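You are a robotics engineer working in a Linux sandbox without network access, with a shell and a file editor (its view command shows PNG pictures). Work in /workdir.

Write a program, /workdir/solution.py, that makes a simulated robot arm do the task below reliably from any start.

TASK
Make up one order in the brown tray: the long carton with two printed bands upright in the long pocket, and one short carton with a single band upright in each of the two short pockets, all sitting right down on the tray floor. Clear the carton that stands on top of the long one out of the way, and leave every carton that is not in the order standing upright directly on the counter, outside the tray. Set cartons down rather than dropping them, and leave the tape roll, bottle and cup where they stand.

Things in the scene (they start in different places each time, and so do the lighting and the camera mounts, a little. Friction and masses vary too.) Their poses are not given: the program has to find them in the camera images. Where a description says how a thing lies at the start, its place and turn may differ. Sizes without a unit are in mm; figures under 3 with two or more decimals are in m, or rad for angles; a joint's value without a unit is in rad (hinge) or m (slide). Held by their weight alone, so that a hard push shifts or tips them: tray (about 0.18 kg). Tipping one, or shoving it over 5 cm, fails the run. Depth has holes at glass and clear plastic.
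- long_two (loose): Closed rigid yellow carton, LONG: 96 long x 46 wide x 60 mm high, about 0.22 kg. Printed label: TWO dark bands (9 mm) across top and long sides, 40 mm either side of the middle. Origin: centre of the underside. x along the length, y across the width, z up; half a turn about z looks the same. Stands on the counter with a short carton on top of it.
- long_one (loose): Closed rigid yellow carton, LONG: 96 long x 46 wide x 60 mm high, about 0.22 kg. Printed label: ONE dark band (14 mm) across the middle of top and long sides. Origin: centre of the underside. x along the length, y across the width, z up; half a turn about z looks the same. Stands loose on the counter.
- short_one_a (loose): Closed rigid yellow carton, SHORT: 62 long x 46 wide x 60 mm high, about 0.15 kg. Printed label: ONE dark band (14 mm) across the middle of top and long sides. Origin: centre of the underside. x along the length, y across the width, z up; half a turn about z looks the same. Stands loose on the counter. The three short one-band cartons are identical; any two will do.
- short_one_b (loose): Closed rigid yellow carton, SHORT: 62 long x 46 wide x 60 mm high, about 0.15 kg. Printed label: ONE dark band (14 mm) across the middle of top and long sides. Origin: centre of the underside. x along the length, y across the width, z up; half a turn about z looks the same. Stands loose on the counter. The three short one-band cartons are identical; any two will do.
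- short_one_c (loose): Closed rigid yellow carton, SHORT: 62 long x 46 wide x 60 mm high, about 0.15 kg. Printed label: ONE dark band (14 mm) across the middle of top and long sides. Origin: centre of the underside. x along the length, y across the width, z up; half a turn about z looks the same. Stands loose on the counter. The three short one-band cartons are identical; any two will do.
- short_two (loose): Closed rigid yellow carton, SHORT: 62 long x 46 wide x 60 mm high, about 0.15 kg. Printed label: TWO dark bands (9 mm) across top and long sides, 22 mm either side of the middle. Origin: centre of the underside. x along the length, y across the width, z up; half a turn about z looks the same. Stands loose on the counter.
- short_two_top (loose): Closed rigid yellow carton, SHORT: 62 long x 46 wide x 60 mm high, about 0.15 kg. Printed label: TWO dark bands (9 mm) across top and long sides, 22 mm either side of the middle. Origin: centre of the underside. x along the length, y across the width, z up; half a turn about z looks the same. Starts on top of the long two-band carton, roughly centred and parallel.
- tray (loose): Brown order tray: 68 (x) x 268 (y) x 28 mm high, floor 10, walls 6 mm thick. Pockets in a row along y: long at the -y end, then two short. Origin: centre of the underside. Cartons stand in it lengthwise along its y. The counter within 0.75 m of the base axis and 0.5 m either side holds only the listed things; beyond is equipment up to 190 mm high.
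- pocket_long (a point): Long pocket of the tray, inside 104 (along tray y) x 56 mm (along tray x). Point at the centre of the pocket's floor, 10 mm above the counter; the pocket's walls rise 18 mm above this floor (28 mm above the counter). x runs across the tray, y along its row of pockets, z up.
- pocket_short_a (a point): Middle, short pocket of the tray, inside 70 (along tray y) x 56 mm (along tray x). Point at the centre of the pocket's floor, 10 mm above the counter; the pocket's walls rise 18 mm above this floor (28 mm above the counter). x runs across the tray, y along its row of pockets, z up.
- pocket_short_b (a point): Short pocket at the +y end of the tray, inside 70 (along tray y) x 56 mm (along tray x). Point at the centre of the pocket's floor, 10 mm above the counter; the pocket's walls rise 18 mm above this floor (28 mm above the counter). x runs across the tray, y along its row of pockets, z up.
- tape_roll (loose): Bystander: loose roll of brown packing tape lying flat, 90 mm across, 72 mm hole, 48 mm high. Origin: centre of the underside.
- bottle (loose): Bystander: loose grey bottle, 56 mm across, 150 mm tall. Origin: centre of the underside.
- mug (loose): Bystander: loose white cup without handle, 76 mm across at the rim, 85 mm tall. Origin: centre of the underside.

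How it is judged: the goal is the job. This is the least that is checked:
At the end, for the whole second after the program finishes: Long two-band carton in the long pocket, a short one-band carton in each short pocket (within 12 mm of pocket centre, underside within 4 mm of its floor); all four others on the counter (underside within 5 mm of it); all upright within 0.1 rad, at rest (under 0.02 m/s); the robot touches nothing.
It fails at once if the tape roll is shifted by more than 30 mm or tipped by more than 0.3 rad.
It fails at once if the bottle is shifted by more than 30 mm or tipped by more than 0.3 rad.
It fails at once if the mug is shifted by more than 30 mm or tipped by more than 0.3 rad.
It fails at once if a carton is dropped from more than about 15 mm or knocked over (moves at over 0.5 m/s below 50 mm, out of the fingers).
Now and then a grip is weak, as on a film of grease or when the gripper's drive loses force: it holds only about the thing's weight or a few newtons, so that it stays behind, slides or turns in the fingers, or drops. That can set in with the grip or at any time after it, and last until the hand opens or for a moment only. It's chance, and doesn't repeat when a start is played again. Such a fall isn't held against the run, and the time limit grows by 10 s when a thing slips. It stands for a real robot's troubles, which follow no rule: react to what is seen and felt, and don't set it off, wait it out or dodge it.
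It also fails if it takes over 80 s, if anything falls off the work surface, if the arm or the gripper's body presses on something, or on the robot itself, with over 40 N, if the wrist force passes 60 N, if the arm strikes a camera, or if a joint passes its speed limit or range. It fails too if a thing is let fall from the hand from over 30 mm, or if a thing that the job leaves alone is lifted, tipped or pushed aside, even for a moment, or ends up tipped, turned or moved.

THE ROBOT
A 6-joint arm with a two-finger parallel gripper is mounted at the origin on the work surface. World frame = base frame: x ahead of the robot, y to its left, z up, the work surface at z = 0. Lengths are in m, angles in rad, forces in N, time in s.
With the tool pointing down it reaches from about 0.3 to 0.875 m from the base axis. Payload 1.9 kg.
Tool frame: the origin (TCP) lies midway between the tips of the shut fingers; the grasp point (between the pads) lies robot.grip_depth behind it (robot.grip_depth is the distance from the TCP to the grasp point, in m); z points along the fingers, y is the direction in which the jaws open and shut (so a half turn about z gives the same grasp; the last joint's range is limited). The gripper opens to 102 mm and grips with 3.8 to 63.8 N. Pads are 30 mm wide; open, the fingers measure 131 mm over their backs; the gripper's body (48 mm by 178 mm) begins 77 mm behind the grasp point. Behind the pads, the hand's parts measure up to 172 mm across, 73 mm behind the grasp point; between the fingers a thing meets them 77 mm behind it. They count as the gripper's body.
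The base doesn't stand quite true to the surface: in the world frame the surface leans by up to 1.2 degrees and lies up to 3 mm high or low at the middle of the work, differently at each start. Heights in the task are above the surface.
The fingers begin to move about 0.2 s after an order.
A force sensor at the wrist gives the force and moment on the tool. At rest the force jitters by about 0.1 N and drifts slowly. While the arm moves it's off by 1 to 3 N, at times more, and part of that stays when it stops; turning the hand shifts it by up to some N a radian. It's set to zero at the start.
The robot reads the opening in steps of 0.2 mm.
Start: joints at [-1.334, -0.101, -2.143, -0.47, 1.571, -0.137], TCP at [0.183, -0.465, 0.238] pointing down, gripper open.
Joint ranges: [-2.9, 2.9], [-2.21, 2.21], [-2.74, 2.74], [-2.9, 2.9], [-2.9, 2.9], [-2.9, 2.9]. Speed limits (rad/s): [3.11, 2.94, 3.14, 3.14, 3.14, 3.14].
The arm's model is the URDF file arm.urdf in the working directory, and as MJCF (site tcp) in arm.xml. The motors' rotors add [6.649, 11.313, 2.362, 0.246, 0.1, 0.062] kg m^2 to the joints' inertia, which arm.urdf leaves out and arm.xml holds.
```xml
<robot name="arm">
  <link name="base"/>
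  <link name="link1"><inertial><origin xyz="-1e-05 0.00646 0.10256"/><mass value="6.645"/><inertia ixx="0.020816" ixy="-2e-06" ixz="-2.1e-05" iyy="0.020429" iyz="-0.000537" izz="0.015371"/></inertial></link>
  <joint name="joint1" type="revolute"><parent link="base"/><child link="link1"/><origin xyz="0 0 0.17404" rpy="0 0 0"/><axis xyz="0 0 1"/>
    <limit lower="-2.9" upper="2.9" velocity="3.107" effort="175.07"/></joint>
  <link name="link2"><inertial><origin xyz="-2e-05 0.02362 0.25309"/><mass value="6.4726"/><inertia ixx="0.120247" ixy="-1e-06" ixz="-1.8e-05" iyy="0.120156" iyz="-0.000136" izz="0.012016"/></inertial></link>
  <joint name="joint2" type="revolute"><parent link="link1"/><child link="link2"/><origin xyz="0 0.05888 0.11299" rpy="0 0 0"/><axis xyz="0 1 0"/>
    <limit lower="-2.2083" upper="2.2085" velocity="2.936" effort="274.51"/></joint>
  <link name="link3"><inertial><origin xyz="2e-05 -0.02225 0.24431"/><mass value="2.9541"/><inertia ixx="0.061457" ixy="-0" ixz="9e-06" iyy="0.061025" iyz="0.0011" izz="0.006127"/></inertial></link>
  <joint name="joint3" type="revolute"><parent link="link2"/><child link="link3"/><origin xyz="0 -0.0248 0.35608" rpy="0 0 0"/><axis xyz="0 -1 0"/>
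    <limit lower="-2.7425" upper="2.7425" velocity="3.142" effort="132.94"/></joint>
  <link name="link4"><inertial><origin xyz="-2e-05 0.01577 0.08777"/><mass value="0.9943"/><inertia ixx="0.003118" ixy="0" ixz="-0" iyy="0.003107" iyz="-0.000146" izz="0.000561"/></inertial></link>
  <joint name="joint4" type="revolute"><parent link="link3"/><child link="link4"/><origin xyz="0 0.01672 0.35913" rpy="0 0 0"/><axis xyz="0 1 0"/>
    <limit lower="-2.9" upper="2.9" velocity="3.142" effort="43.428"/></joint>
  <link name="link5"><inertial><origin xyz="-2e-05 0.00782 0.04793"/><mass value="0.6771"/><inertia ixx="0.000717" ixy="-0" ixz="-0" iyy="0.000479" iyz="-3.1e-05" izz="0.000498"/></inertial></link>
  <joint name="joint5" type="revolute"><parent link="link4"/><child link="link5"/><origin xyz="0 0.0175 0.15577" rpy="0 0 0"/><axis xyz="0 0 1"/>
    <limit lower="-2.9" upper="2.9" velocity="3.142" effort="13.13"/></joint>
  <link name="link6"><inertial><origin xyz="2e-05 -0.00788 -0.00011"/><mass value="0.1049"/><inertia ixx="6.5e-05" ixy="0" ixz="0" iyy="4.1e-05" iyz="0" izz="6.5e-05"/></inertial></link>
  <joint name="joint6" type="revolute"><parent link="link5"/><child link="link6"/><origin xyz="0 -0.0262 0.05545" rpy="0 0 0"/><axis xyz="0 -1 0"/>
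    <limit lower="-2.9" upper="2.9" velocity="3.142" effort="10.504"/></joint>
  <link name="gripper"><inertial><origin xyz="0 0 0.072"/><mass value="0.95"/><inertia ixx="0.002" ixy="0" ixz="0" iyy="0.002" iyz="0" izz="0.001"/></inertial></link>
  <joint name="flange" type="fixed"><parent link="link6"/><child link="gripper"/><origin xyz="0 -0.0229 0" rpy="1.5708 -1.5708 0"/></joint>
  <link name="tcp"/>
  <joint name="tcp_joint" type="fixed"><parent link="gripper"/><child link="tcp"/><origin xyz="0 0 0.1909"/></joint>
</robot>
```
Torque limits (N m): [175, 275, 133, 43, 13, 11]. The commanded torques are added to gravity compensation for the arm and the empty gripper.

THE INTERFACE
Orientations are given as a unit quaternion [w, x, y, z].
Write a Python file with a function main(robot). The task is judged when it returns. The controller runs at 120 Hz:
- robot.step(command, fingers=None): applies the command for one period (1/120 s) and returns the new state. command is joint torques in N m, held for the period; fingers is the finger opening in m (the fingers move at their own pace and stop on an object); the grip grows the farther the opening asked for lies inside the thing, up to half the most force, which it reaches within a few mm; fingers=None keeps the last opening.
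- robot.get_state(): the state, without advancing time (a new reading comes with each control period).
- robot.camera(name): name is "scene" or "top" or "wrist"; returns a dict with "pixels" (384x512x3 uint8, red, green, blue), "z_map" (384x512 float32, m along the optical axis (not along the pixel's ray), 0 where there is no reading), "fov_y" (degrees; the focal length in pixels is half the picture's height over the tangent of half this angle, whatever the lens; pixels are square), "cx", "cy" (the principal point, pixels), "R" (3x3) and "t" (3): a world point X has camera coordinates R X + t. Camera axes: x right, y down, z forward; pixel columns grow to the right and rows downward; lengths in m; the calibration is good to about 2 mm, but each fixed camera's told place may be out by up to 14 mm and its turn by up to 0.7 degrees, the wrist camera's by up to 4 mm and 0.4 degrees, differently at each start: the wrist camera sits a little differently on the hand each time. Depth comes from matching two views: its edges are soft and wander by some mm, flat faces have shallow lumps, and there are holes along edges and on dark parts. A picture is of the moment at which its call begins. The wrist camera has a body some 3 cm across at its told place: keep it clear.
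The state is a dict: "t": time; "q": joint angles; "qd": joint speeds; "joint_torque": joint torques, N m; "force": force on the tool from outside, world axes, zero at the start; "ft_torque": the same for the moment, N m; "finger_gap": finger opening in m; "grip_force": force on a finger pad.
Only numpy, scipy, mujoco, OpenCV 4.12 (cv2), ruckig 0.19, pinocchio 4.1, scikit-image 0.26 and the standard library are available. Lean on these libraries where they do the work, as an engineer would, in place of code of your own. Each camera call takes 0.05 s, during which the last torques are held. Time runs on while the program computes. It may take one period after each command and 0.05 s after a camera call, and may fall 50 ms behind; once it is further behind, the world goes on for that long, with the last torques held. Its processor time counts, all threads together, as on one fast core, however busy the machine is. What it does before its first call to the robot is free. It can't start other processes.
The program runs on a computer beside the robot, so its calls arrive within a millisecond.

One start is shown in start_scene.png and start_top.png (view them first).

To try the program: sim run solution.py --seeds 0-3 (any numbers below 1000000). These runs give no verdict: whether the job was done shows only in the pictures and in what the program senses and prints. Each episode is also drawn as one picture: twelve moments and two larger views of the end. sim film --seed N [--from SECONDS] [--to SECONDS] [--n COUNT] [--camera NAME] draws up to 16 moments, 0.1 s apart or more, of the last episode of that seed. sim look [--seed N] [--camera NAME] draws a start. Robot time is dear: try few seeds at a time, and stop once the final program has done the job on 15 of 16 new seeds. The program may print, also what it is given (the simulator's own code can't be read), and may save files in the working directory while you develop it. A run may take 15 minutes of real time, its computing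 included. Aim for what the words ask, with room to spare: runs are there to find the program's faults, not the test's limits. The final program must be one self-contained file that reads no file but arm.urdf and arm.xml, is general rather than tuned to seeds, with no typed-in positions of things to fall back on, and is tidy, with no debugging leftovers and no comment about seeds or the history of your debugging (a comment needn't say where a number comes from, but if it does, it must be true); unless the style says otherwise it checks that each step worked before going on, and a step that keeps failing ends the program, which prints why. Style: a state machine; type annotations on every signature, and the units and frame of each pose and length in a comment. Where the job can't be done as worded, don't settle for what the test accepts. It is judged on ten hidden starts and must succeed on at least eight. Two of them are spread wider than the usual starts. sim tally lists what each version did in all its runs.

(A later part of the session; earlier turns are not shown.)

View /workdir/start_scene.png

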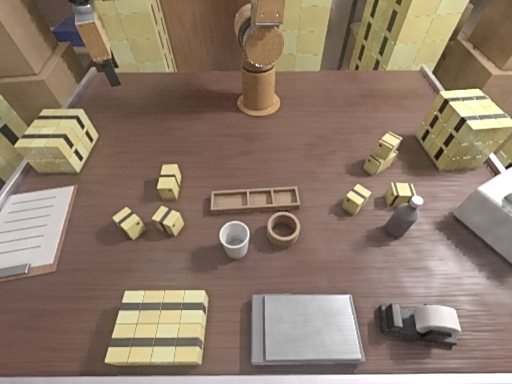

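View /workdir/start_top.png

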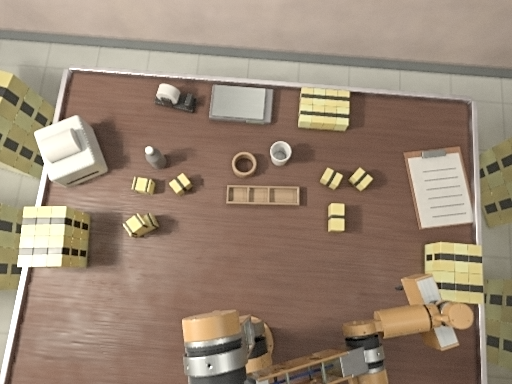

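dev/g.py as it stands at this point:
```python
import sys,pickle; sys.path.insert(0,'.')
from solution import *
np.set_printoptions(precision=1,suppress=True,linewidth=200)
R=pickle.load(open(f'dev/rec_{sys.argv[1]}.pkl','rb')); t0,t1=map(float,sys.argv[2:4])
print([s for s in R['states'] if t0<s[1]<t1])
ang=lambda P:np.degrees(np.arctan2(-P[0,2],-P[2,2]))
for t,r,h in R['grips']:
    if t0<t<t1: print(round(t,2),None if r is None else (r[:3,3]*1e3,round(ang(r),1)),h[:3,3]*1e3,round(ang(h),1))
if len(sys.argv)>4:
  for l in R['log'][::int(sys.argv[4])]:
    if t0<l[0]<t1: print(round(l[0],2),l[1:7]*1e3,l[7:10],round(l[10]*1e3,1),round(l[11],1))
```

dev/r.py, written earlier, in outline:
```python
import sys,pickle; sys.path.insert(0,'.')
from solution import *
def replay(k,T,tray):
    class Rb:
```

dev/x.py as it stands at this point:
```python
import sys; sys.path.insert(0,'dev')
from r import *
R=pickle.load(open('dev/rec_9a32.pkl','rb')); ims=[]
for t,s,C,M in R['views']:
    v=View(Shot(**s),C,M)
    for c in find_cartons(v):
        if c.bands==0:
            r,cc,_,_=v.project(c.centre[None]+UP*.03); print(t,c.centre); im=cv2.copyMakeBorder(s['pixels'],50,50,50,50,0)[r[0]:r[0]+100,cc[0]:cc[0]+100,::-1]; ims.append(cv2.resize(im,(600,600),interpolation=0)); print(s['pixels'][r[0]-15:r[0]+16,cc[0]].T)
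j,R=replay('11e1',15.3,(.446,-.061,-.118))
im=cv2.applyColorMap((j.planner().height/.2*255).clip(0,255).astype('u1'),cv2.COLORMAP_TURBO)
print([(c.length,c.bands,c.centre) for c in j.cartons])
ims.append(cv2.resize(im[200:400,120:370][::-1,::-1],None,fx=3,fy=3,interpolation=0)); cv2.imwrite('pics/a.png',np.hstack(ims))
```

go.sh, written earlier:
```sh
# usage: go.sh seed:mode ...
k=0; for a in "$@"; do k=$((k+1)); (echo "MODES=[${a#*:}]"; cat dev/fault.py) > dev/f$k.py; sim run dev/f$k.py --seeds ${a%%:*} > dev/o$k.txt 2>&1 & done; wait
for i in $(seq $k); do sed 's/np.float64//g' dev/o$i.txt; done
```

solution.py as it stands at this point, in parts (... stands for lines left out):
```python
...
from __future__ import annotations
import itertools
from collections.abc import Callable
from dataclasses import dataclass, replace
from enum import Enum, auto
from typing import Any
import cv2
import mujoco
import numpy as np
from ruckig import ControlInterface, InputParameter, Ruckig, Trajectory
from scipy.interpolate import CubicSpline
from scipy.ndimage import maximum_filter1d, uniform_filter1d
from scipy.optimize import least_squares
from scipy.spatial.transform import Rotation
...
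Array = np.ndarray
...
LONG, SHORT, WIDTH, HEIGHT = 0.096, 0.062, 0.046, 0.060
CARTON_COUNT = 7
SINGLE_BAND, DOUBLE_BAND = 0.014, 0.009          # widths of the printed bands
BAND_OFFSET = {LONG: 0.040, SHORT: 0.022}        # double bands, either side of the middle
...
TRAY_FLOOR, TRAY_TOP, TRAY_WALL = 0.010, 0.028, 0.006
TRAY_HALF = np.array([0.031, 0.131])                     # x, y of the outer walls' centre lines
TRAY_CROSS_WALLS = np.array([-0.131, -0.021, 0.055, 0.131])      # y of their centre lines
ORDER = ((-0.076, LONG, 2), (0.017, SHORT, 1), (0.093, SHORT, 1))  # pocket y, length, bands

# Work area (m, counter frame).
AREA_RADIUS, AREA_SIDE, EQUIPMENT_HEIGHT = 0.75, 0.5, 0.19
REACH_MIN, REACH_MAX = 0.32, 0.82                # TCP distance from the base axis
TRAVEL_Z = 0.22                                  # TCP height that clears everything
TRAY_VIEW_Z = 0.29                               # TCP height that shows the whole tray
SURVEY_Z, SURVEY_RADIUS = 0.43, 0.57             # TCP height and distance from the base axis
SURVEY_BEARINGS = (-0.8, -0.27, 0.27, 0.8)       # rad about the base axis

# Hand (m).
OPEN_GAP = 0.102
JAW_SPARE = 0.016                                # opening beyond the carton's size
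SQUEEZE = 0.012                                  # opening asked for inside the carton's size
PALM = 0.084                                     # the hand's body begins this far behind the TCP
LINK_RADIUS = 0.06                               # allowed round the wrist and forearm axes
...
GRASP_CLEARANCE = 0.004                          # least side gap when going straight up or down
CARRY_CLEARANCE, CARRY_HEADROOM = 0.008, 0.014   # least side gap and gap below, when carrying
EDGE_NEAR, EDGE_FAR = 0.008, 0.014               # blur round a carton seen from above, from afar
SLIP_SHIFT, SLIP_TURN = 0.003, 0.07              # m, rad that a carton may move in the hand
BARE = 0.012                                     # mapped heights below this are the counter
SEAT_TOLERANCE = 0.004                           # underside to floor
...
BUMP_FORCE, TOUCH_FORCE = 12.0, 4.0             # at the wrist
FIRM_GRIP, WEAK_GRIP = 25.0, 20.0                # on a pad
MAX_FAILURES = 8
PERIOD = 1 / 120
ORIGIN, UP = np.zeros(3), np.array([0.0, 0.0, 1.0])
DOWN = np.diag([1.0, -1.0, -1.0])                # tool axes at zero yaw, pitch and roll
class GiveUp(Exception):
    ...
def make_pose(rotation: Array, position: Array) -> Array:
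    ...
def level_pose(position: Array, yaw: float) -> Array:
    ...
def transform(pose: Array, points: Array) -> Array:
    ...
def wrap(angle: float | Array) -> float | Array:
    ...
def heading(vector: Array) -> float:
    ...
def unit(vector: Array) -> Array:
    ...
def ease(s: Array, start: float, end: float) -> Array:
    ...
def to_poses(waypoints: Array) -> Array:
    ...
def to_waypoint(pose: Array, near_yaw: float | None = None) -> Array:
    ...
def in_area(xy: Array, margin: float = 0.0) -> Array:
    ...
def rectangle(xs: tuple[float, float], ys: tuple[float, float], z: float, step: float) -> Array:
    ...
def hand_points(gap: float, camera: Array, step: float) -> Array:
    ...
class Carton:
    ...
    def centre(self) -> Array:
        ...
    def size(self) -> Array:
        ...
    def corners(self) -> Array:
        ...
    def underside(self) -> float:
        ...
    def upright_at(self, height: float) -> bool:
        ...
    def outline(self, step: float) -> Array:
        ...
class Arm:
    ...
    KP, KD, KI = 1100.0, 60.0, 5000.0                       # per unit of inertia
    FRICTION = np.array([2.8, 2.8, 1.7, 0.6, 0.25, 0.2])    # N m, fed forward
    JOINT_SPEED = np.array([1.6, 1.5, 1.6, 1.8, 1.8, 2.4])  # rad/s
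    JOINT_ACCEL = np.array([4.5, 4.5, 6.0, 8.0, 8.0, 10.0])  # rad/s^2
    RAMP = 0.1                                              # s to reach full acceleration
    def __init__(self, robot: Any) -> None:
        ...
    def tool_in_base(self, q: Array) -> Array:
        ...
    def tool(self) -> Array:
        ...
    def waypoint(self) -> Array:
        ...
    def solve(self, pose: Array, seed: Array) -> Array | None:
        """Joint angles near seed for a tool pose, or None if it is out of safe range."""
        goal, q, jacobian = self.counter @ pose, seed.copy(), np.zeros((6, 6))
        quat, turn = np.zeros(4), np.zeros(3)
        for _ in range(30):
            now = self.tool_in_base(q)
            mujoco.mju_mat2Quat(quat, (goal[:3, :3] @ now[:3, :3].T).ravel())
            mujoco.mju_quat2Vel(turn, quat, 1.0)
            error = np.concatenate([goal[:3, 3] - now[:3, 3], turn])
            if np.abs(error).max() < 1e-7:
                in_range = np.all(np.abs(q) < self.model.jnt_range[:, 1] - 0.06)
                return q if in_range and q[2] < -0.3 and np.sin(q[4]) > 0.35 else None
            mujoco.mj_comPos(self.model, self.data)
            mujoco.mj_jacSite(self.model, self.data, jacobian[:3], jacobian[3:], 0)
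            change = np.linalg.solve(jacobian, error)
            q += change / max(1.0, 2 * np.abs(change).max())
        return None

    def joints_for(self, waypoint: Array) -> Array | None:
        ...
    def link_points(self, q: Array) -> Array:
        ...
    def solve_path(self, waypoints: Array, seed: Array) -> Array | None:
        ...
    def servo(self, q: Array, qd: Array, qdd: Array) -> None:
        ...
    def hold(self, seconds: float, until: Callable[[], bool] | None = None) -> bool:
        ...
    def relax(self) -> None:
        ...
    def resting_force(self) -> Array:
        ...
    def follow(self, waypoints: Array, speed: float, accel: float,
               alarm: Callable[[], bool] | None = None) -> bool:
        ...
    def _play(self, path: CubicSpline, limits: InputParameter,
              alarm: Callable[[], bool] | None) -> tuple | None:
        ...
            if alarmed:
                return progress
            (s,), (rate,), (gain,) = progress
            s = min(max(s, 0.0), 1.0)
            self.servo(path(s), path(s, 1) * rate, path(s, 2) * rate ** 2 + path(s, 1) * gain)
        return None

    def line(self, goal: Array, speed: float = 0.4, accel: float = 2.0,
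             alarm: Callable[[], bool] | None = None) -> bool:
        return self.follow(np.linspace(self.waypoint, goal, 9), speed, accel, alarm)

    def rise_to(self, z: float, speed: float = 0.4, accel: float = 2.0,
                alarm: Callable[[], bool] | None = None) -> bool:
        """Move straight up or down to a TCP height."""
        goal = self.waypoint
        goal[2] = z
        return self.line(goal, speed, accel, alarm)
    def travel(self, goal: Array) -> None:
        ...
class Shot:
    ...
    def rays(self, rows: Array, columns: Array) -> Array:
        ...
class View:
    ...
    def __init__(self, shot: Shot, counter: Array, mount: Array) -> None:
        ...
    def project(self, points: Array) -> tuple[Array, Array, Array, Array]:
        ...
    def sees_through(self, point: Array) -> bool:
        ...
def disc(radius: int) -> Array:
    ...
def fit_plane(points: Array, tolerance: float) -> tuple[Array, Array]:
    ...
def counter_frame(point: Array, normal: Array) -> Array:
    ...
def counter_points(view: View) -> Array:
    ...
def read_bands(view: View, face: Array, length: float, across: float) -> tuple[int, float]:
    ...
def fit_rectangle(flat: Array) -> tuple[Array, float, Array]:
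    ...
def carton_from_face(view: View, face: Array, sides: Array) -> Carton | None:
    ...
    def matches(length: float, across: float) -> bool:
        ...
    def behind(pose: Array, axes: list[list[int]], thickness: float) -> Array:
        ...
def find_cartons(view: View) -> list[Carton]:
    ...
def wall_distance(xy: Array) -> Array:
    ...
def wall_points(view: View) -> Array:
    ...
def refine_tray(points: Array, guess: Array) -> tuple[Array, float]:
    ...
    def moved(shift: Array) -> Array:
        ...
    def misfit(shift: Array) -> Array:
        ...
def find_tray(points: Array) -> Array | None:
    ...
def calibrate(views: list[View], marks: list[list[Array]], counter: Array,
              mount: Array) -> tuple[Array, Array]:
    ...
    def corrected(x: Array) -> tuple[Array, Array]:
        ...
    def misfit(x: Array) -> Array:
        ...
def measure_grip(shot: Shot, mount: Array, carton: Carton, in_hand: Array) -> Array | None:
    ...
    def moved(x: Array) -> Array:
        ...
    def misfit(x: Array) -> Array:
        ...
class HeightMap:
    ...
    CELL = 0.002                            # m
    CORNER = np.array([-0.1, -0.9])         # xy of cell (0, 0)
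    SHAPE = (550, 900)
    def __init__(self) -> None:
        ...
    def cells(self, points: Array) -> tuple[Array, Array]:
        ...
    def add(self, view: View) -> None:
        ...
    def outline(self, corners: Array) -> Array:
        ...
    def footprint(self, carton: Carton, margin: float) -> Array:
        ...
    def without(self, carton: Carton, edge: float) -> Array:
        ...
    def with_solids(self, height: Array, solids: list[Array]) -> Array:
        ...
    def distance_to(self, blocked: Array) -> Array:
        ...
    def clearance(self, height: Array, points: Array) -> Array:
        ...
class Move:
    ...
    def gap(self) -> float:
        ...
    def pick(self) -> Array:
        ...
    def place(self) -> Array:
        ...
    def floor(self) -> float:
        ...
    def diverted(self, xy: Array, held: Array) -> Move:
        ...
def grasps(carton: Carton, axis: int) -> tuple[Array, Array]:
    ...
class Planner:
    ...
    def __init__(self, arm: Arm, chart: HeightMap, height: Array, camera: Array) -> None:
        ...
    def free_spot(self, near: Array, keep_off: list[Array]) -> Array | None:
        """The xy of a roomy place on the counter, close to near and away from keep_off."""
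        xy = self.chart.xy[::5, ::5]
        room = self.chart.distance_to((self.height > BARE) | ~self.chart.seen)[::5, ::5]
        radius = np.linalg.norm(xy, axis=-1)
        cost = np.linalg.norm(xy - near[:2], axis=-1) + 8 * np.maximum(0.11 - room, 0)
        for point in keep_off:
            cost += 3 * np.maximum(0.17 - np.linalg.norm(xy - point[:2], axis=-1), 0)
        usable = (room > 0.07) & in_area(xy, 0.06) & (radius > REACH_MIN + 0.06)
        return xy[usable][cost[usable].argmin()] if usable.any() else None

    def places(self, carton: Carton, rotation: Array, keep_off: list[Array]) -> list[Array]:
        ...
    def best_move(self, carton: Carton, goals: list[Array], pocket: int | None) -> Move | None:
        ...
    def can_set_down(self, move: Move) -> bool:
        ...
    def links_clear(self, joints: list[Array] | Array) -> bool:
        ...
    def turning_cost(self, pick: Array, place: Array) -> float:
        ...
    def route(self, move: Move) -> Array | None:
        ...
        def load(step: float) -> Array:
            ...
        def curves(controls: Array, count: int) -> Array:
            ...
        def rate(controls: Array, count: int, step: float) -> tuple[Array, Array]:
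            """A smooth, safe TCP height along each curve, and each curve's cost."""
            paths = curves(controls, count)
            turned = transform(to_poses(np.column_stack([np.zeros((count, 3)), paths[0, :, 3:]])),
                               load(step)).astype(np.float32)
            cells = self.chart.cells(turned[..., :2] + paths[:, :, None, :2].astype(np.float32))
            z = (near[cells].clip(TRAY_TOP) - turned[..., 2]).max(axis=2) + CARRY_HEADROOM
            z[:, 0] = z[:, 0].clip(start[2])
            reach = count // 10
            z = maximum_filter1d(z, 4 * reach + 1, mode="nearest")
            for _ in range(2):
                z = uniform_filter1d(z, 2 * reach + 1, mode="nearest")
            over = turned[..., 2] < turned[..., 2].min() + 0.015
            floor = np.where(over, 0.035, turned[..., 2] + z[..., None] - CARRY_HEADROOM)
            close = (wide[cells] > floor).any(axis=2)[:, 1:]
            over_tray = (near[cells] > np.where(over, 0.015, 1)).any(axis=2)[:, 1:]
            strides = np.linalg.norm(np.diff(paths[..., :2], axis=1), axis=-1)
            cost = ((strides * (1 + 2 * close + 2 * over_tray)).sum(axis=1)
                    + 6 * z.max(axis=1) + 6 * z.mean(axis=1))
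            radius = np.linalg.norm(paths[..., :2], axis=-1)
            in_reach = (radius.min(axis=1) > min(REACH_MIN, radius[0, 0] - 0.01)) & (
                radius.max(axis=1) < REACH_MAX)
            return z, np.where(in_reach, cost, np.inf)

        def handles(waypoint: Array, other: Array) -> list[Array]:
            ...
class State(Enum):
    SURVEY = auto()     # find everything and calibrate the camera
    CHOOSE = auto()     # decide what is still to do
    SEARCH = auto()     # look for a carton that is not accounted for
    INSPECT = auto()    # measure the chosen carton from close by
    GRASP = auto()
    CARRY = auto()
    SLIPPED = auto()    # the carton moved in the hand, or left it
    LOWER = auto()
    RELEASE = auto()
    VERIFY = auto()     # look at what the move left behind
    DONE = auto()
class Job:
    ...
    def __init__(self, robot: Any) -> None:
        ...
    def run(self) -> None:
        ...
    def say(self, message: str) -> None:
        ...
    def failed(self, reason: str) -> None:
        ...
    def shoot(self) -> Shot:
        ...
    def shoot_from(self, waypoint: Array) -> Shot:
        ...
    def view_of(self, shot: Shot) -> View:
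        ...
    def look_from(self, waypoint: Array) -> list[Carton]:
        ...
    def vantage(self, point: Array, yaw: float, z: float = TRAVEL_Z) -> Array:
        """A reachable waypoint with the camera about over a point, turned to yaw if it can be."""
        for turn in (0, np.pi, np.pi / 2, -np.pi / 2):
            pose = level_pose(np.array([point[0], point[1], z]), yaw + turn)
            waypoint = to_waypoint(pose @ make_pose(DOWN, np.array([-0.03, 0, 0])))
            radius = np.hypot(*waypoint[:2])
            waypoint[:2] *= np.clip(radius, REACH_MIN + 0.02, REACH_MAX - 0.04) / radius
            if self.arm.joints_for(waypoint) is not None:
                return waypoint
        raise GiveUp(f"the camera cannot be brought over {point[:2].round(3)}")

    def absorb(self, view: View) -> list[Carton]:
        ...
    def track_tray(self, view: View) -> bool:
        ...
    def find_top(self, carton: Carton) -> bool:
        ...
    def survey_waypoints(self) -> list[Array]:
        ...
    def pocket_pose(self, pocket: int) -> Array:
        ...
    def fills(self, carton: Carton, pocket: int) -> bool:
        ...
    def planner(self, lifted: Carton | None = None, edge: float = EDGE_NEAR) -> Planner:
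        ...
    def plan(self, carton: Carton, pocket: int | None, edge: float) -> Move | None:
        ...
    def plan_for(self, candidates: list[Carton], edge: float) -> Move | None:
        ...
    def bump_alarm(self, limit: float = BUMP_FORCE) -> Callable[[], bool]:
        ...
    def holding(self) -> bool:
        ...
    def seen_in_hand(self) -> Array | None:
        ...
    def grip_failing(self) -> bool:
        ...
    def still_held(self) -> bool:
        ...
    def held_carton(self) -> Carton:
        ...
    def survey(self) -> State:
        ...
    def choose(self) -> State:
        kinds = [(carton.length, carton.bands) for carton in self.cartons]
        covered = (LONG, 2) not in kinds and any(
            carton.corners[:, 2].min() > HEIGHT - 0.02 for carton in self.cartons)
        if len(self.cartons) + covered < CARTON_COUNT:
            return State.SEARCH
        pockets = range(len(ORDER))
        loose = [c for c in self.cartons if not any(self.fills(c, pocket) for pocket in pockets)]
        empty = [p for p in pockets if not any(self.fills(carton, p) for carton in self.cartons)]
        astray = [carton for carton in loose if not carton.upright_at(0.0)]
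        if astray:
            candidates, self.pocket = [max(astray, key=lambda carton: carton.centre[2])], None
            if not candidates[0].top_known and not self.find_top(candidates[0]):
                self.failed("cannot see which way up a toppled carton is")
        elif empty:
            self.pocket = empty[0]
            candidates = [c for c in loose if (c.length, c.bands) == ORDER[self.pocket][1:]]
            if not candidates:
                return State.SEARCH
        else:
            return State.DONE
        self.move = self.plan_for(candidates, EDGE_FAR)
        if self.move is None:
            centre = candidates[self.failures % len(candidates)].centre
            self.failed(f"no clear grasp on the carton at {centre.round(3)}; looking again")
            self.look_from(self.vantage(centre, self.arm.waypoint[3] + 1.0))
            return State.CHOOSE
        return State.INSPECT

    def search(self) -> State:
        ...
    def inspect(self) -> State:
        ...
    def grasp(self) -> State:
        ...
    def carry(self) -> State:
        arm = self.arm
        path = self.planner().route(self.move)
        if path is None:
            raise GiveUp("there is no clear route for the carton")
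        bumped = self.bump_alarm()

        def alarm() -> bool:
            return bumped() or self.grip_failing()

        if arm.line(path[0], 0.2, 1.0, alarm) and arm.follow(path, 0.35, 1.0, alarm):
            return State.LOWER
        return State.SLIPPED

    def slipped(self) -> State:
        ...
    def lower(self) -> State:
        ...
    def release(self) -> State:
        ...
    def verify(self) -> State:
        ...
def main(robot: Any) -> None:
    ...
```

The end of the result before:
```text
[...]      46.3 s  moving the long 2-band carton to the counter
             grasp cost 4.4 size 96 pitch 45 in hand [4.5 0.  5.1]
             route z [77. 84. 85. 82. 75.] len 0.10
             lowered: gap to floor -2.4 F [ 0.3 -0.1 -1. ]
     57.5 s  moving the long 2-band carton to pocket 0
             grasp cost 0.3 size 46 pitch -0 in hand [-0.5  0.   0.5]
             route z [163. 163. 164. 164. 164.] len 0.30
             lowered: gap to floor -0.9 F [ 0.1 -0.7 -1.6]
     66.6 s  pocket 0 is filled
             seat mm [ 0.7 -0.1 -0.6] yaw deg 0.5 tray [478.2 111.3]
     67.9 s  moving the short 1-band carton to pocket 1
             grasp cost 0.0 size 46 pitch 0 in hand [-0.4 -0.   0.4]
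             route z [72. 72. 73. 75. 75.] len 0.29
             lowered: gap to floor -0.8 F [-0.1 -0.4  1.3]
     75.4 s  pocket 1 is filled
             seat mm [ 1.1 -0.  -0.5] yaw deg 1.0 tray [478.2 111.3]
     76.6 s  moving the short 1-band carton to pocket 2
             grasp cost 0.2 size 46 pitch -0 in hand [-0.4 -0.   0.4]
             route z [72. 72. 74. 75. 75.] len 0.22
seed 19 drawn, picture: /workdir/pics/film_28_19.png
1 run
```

```bash
cd /workdir; ls dev/rec*; python dev/g.py ea56 0 50 | head -1; python dev/g.py 417d 30 50 | head -1; cat > dev/x.py <<'E'
import sys; sys.path.insert(0,'dev')
from r import *
j,R=replay('417d',41.2,(.421,-.0886,-.234))
for z in (.03,.07,.16,.22,.43):
    print(z,[r for r in np.arange(.26,.9,.01).round(2) if j.arm.joints_for(np.array([r,0,z,0,0,0])) is not None][::58], min(r for r in np.arange(.2,.9,.005) if j.arm.joints_for(np.array([r,0,z,0,0,0])) is not None))
print([(c.length,c.bands,c.centre,c.pose[2,:3]) for c in j.cartons])
E
python dev/x.py; sim film --seed 19 --from 18.5 --to 48 --n 16
```

View /workdir/pics/film_28_19.png

```text
dev/rec_03bb.pkl
dev/rec_417d.pkl
dev/rec_ea56.pkl
[('survey', 7.22), ('choose', 7.22), ('inspect', 8.43), ('grasp', 10.18), ('carry', 13.37), ('lower', 14.72), ('release', 15.94), ('verify', 16.38), ('choose', 16.38), ('search', 17.52), ('choose', 17.52), ('inspect', 18.04), ('grasp', 19.84), ('carry', 21.81), ('lower', 23.57), ('release', 24.97), ('verify', 25.44), ('choose', 25.44), ('inspect', 26.58), ('grasp', 28.35), ('carry', 30.54), ('lower', 32.36), ('release', 33.74), ('verify', 34.22), ('choose', 34.22), ('inspect', 35.33), ('grasp', 37.12), ('carry', 39.22), ('lower', 40.94), ('release', 42.27), ('verify', 42.73), ('choose', 42.73)]
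[('carry', 31.93), ('slipped', 31.93), ('release', 32.84), ('verify', 34.6), ('choose', 39.68), ('choose', 39.68), ('inspect', 41.09), ('grasp', 43.68)]
0.03 [np.float64(0.39)] 0.3850000000000002
0.07 [np.float64(0.39)] 0.3850000000000002
0.16 [np.float64(0.35)] 0.34500000000000014
0.22 [np.float64(0.26), np.float64(0.84)] 0.2
0.43 [np.float64(0.26)] 0.2
[(0.096, 1, array([ 0.444, -0.503,  0.03 ]), array([-0.004,  0.012,  1.   ])), (0.062, 1, array([0.66 , 0.251, 0.03 ]), array([0.006, 0.005, 1.   ])), (0.062, 2, array([0.558, 0.229, 0.03 ]), array([0.005, 0.003, 1.   ])), (0.062, 1, array([0.457, 0.528, 0.029]), array([-0.002,  0.001,  1.   ])), (0.062, 1, array([0.435, 0.326, 0.03 ]), array([-0.002,  0.006,  1.   ])), (0.062, 2, array([0.42 , 0.167, 0.03 ]), array([-0.005, -0.009,  1.   ])), (0.096, 2, array([ 0.403, -0.162,  0.04 ]), array([ 0.001, -0.002,  1.   ])), (0.062, 0, array([ 0.312, -0.057,  0.031]), array([-1.   ,  0.004,  0.001]))]
picture: /workdir/pics/part_2_19.png
```

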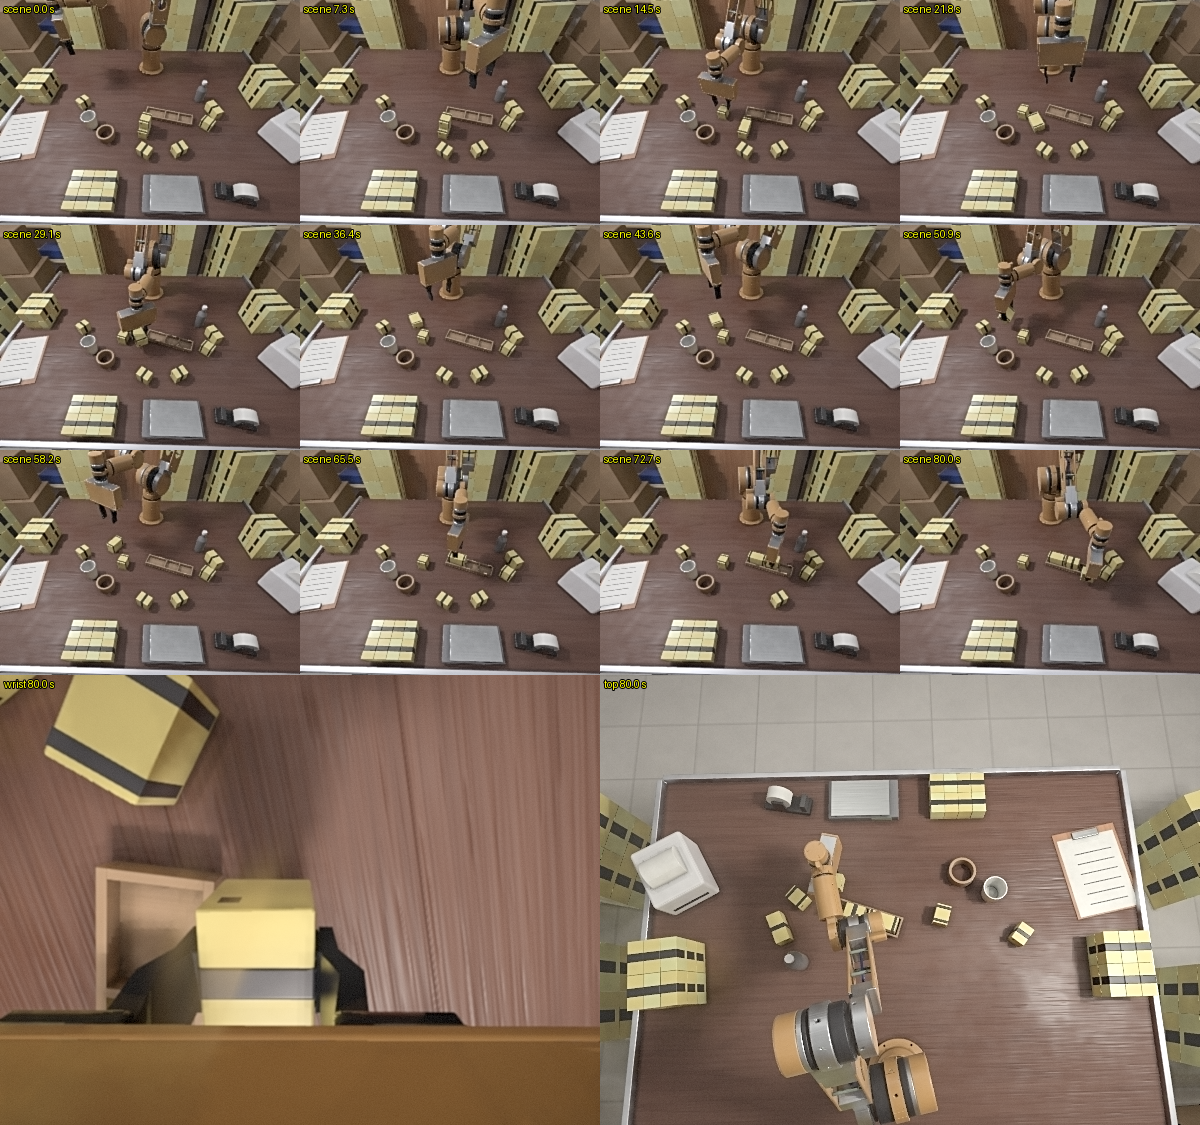

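```bash
cd /workdir; python - <<'E'
exec(open('dev/ed.py').read())
rep("REACH_MIN, REACH_MAX = 0.32, 0.82                # TCP distance from the base axis","REACH_MIN, REACH_MAX = 0.395, 0.82               # TCP distance from the base axis, low down")
rep("self.model.jnt_range[:, 1] - 0.06","self.model.jnt_range[:, 1] - 0.035")
rep("(radius > REACH_MIN + 0.06)","(radius > REACH_MIN + 0.015)")
rep("        for point in keep_off:\n","        cost += 2 * np.maximum(REACH_MIN + 0.07 - radius, 0)\n        for point in keep_off:\n")
rep('''            in_reach = (radius.min(axis=1) > min(REACH_MIN, radius[0, 0] - 0.01)) & (
                radius.max(axis=1) < REACH_MAX)
''','''            inner = min(REACH_MIN, radius[0, [0, -1]].min() - 0.008)
            in_reach = (radius.min(axis=1) > inner) & (radius.max(axis=1) < REACH_MAX)
''')
rep("np.clip(radius, REACH_MIN + 0.02, REACH_MAX - 0.04)","np.clip(radius, REACH_MIN - 0.03, REACH_MAX - 0.04)")
rep('''        if path is None:
            raise GiveUp("there is no clear route for the carton")
''','''        if path is None:
            if self.move.weak or self.move.pocket != self.pocket and self.failures > MAX_FAILURES:
                raise GiveUp("there is no clear route for the carton in the hand")
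'''.split("\n")[0]+'''
            if np.linalg.norm(self.held_carton().centre - self.move.carton.centre) > 0.008:
                raise GiveUp("there is no clear route for the carton in the hand")
            self.failed("there is no clear route for the carton")
            return State.RELEASE
''')
rep('''            candidates, self.pocket = [max(astray, key=lambda carton: carton.centre[2])], None
            if not candidates[0].top_known and not self.find_top(candidates[0]):
                self.failed("cannot see which way up a toppled carton is")
''','''            stray = max(astray, key=lambda carton: carton.centre[2])
            if not stray.top_known and not self.find_top(stray):
                self.failed("cannot see which way up a toppled carton is")
            wanted = [p for p in empty if (stray.length, stray.bands) == ORDER[p][1:]]
            direct = wanted and stray.top_known and len(astray) == 1
            candidates, self.pocket = [stray], wanted[0] if direct else None
''')
s=s.replace("speed: float = 0.4, accel: float = 2.0","speed: float = 0.55, accel: float = 2.5")
open('solution.py','w').write(s)
E
rm dev/rec_*;  bash dev/go.sh "11:('drop',3,0.25)" "19:('drop',2,0.09)" "14:('drop',3,0.06)" "12:('drop',2,0.11)"
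```

```text
seed 11: ran (53.84 s, 1.04 s of it while the program computed)
  peaks (forces smoothed over 0.04 s; joint_speed as a share of its limit): {'wrist_N': 4.61, 'joint_speed': 0.76}
  printed:
    MODE ('drop', 3, 0.25)
      7.3 s  found the tray and 6 cartons
      mount [  71.    14.7 -170.2] told [  67.9   15.4 -170.2] tray [421.  -88.6] -0.234 [(96, 1, (0.1)), (62, 2, (59.8)), (62, 1, (0.0)), (62, 1, (0.0)), (62, 2, (0.1)), (62, 1, (-0.1))]
      8.4 s  moving the short 2-band carton to the counter
             grasp cost 0.1 size 46 pitch 0 in hand [-0.3  0.   0.3]
             route z [107. 104.  76.  72.  72.] len 0.30
             lowered: gap to floor -0.5 F [-0.6  0.2  1.8]
     18.0 s  moving the long 2-band carton to pocket 0
             grasp cost 0.1 size 46 pitch 0 in hand [-0.4  0.   0.5]
             route z [73. 73. 73. 75. 75.] len 0.22
             lowered: gap to floor -0.9 F [-0.4  0.4  0.5]
     25.7 s  pocket 0 is filled
             seat mm [-0.7 -0.6 -0.4] yaw deg -0.1 tray [421.  -88.6]
     27.1 s  moving the short 1-band carton to pocket 1
             grasp cost 0.2 size 46 pitch -0 in hand [-1.  -0.   0.2]
             route z [73. 75. 77. 75. 74.] len 0.48
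    INJECT 31.0667
     31.6 s  the carton fell from the hand
     33.1 s  pocket 1 is not filled
             seat mm [-93.2  -0.3  -0.3] yaw deg -0.8 tray [421.  -88.6]
     35.6 s  moving the short 1-band carton to pocket 1
             grasp cost 0.5 size 46 pitch 0 in hand [-0.8  0.   7.3]
             route z [79. 79. 81. 81. 81.] len 0.16
             lowered: gap to floor -0.7 F [ 0.3  0.7 -0.6]
     43.2 s  pocket 1 is filled
             seat mm [ 0.5 -0.2 -0.4] yaw deg -1.2 tray [421.  -88.6]
     44.5 s  moving the short 1-band carton to pocket 2
             grasp cost 0.1 size 46 pitch -0 in hand [0.1 0.  0.3]
             route z [ 87. 106. 100.  77.  74.] len 0.34
             lowered: gap to floor -0.7 F [ 0.3  0.9 -0.5]
     52.3 s  pocket 2 is filled
             seat mm [ 0.1 -0.4 -0.3] yaw deg -1.0 tray [421.  -88.6]
     52.3 s  the order is made up
    rec 417d
seed 11 drawn, picture: /workdir/pics/film_29_11.png
1 run
seed 19: ran (75.17 s, 3.08 s of it while the program computed)
  peaks (forces smoothed over 0.04 s; joint_speed as a share of its limit): {'wrist_N': 4.47, 'joint_speed': 0.76}
  printed:
    MODE ('drop', 2, 0.09)
      7.0 s  found the tray and 6 cartons
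      mount [  69.3   16.7 -170.2] told [  67.9   15.4 -170.2] tray [483.9 108. ] -0.217 [(62, 1, (-0.3)), (62, 1, (0.3)), (96, 1, (0.1)), (62, 2, (-0.2)), (62, 2, (59.7)), (62, 1, (-0.3))]
      8.6 s  moving the short 2-band carton to the counter
             grasp cost 0.1 size 46 pitch 0 in hand [-0.   0.   0.5]
             route z [105.  95.  73.  73.  72.] len 0.21
     11.9 s  the carton is slipping, or met something
             lowered: gap to floor -0.7 F [-0.1  0.2 -0.7]
     15.9 s  the carton is not as it seemed from afar
     16.3 s  the carton is not as it seemed from afar
     17.2 s  moving the long 2-band carton to pocket 0
             grasp cost 4.2 size 46 pitch 0 in hand [15.2 -0.   0.4]
             route z [74. 74. 74. 74. 74.] len 0.14
    INJECT 19.9833
     20.4 s  the carton fell from the hand
     22.0 s  pocket 0 is not filled
     23.0 s  the tray has moved 15 mm
             seat mm [ -82.2 -110.8  -17.3] yaw deg -46.2 tray [478.1 111.6]
     25.5 s  moving the long 2-band carton to the counter
             grasp cost 1.6 size 96 pitch 0 in hand [-0.5  0.   0.5]
             route z [99. 81. 66. 66. 66.] len 0.29
             lowered: gap to floor -0.9 F [ 0.7  0.4 -1.9]
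     36.4 s  moving the long 2-band carton to the counter
             grasp cost 4.7 size 96 pitch 45 in hand [4.3 0.  5. ]
             route z [77. 84. 85. 82. 75.] len 0.01
             lowered: gap to floor -2.2 F [ 0.5 -0.4 -1.6]
     47.2 s  moving the long 2-band carton to pocket 0
             grasp cost 0.3 size 46 pitch 0 in hand [-1.   0.   0.5]
             route z [73. 73. 73. 74. 74.] len 0.29
             lowered: gap to floor -0.9 F [-0.2 -0.2 -1.3]
     56.1 s  pocket 0 is filled
             seat mm [ 0.4  0.2 -0.5] yaw deg -0.9 tray [478.1 111.6]
     57.4 s  moving the short 1-band carton to pocket 1
             grasp cost 0.0 size 46 pitch 0 in hand [-0.6  0.   0.4]
             route z [72. 72. 73. 75. 75.] len 0.29
             lowered: gap to floor -0.9 F [-0.4 -0.3  1.8]
     64.9 s  pocket 1 is filled
             seat mm [ 1.3 -0.4 -0.5] yaw deg -0.2 tray [478.1 111.6]
     66.1 s  moving the short 1-band carton to pocket 2
             grasp cost 0.2 size 46 pitch -0 in hand [-0.3  0.   0.4]
             route z [73. 73. 74. 75. 75.] len 0.22
             lowered: gap to floor -0.8 F [-0.5 -0.6  1.1]
     73.6 s  pocket 2 is filled
             seat mm [ 1.  -0.2 -0.4] yaw deg 0.3 tray [478.1 111.6]
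     73.6 s  the order is made up
    rec 4fef
seed 19 drawn, picture: /workdir/pics/film_30_19.png
1 run
seed 14: ran (78.68 s, 2.27 s of it while the program computed)
  peaks (forces smoothed over 0.04 s; joint_speed as a share of its limit): {'wrist_N': 7.2, 'joint_speed': 0.76}
  printed:
    MODE ('drop', 3, 0.06)
      7.1 s  found the tray and 6 cartons
      mount [  69.5   14.1 -170.2] told [  67.9   15.4 -170.2] tray [444.1  45.4] 0.181 [(62, 1, (-0.0)), (96, 1, (-0.1)), (62, 2, (59.8)), (62, 1, (-0.3)), (62, 1, (-0.1)), (62, 2, (-0.2))]
      8.8 s  moving the short 2-band carton to the counter
             grasp cost 0.1 size 46 pitch 0 in hand [-0.1  0.   0.2]
             route z [106. 106.  83.  74.  73.] len 0.44
             lowered: gap to floor -0.5 F [-0. -0.  0.]
     18.1 s  moving the long 2-band carton to pocket 0
             grasp cost 1.4 size 46 pitch 1 in hand [-14.7   0.    0.4]
             route z [73. 73. 73. 74. 74.] len 0.30
             lowered: gap to floor -1.2 F [-1.4  0.6  6.6]
     25.6 s  pocket 0 is filled
             seat mm [ 1.  -0.9 -0.3] yaw deg -0.0 tray [444.1  45.4]
     26.8 s  moving the short 1-band carton to pocket 1
             grasp cost 0.0 size 46 pitch 0 in hand [-0.4 -0.   0.2]
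             route z [72. 72. 73. 75. 75.] len 0.32
    INJECT 31.25
     31.7 s  the carton fell from the hand
     33.4 s  pocket 1 is not filled
     34.5 s  the tray has moved 5 mm
             seat mm [-0.3  8.   3.4] yaw deg 0.0 tray [440.7  43.6]
     37.1 s  moving the short 1-band carton to the counter
             grasp cost 3.2 size 60 pitch 0 in hand [-0.5  0.  13.4]
             route z [88. 88. 86. 82. 79.] len 0.19
             lowered: gap to floor -0.5 F [-0.2  0.   0.9]
     48.0 s  moving the short 1-band carton to the counter
             grasp cost 4.2 size 62 pitch -46 in hand [-6.2 -0.   5.5]
             route z [79. 84. 85. 82. 74.] len 0.02
             lowered: gap to floor 1.0 F [-1.2 -1.2  4.8]
     58.8 s  moving the short 1-band carton to pocket 1
             grasp cost 0.2 size 46 pitch 0 in hand [-0.7 -0.   0.2]
             route z [ 72.  72.  79. 113. 114.] len 0.19
             lowered: gap to floor -0.4 F [ 0.1  0.3 -0.4]
     66.8 s  pocket 1 is filled
             seat mm [ 0.5 -0.3 -0.4] yaw deg -0.7 tray [440.7  43.6]
     68.0 s  moving the short 1-band carton to pocket 2
             grasp cost 0.3 size 46 pitch 0 in hand [-0.5  0.   0.2]
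             route z [ 72.  72.  73. 109. 116.] len 0.40
             lowered: gap to floor -0.4 F [ 0.6  0.2 -0.3]
     77.1 s  pocket 2 is filled
             seat mm [ 0.3 -0.4 -0.4] yaw deg -0.0 tray [440.7  43.6]
     77.1 s  the order is made up
    rec 9a32
seed 14 drawn, picture: /workdir/pics/film_31_14.png
1 run
seed 12: ran (43.2 s, 0.88 s of it while the program computed)
  peaks (forces smoothed over 0.04 s; joint_speed as a share of its limit): {'wrist_N': 3.49, 'joint_speed': 0.76}
  printed:
    MODE ('drop', 2, 0.11)
      7.1 s  found the tray and 6 cartons
      mount [  66.4   15.  -170.2] told [  67.9   15.4 -170.2] tray [452.4 -10.7] -0.159 [(62, 1, (0.0)), (62, 2, (59.7)), (96, 1, (0.0)), (62, 1, (-0.2)), (62, 2, (0.0)), (62, 1, (-0.2))]
      8.3 s  moving the short 2-band carton to the counter
             grasp cost 0.0 size 46 pitch 1 in hand [-0.4  0.   0.2]
             route z [105.  95.  73.  72.  72.] len 0.19
             lowered: gap to floor -0.5 F [-0.7  0.4  2.4]
     17.2 s  moving the long 2-band carton to pocket 0
             grasp cost 0.1 size 46 pitch -0 in hand [-0.2  0.   0.3]
             route z [72. 73. 74. 75. 75.] len 0.34
    INJECT 21.6833
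     22.2 s  the carton fell from the hand
     23.8 s  pocket 0 is filled
             seat mm [-1.5  0.7 -0.3] yaw deg -1.7 tray [452.4 -10.7]
     25.2 s  moving the short 1-band carton to pocket 1
             grasp cost 0.3 size 46 pitch -0 in hand [-0.7  0.   0. ]
             route z [72. 72. 74. 74. 74.] len 0.14
             lowered: gap to floor -0.2 F [0.2 0.5 2. ]
     32.8 s  pocket 1 is filled
             seat mm [ 0.5 -0.1 -0.2] yaw deg 0.3 tray [452.4 -10.7]
     34.1 s  moving the short 1-band carton to pocket 2
             grasp cost 0.3 size 46 pitch -0 in hand [-0.5  0.   0.1]
             route z [72. 72. 73. 74. 74.] len 0.26
             lowered: gap to floor -0.4 F [ 0.6  0.4 -0.8]
     41.6 s  pocket 2 is filled
             seat mm [ 0.8  0.  -0.3] yaw deg 0.1 tray [452.4 -10.7]
     41.6 s  the order is made up
    rec 5325
seed 12 drawn, picture: /workdir/pics/film_32_12.png
1 run
```

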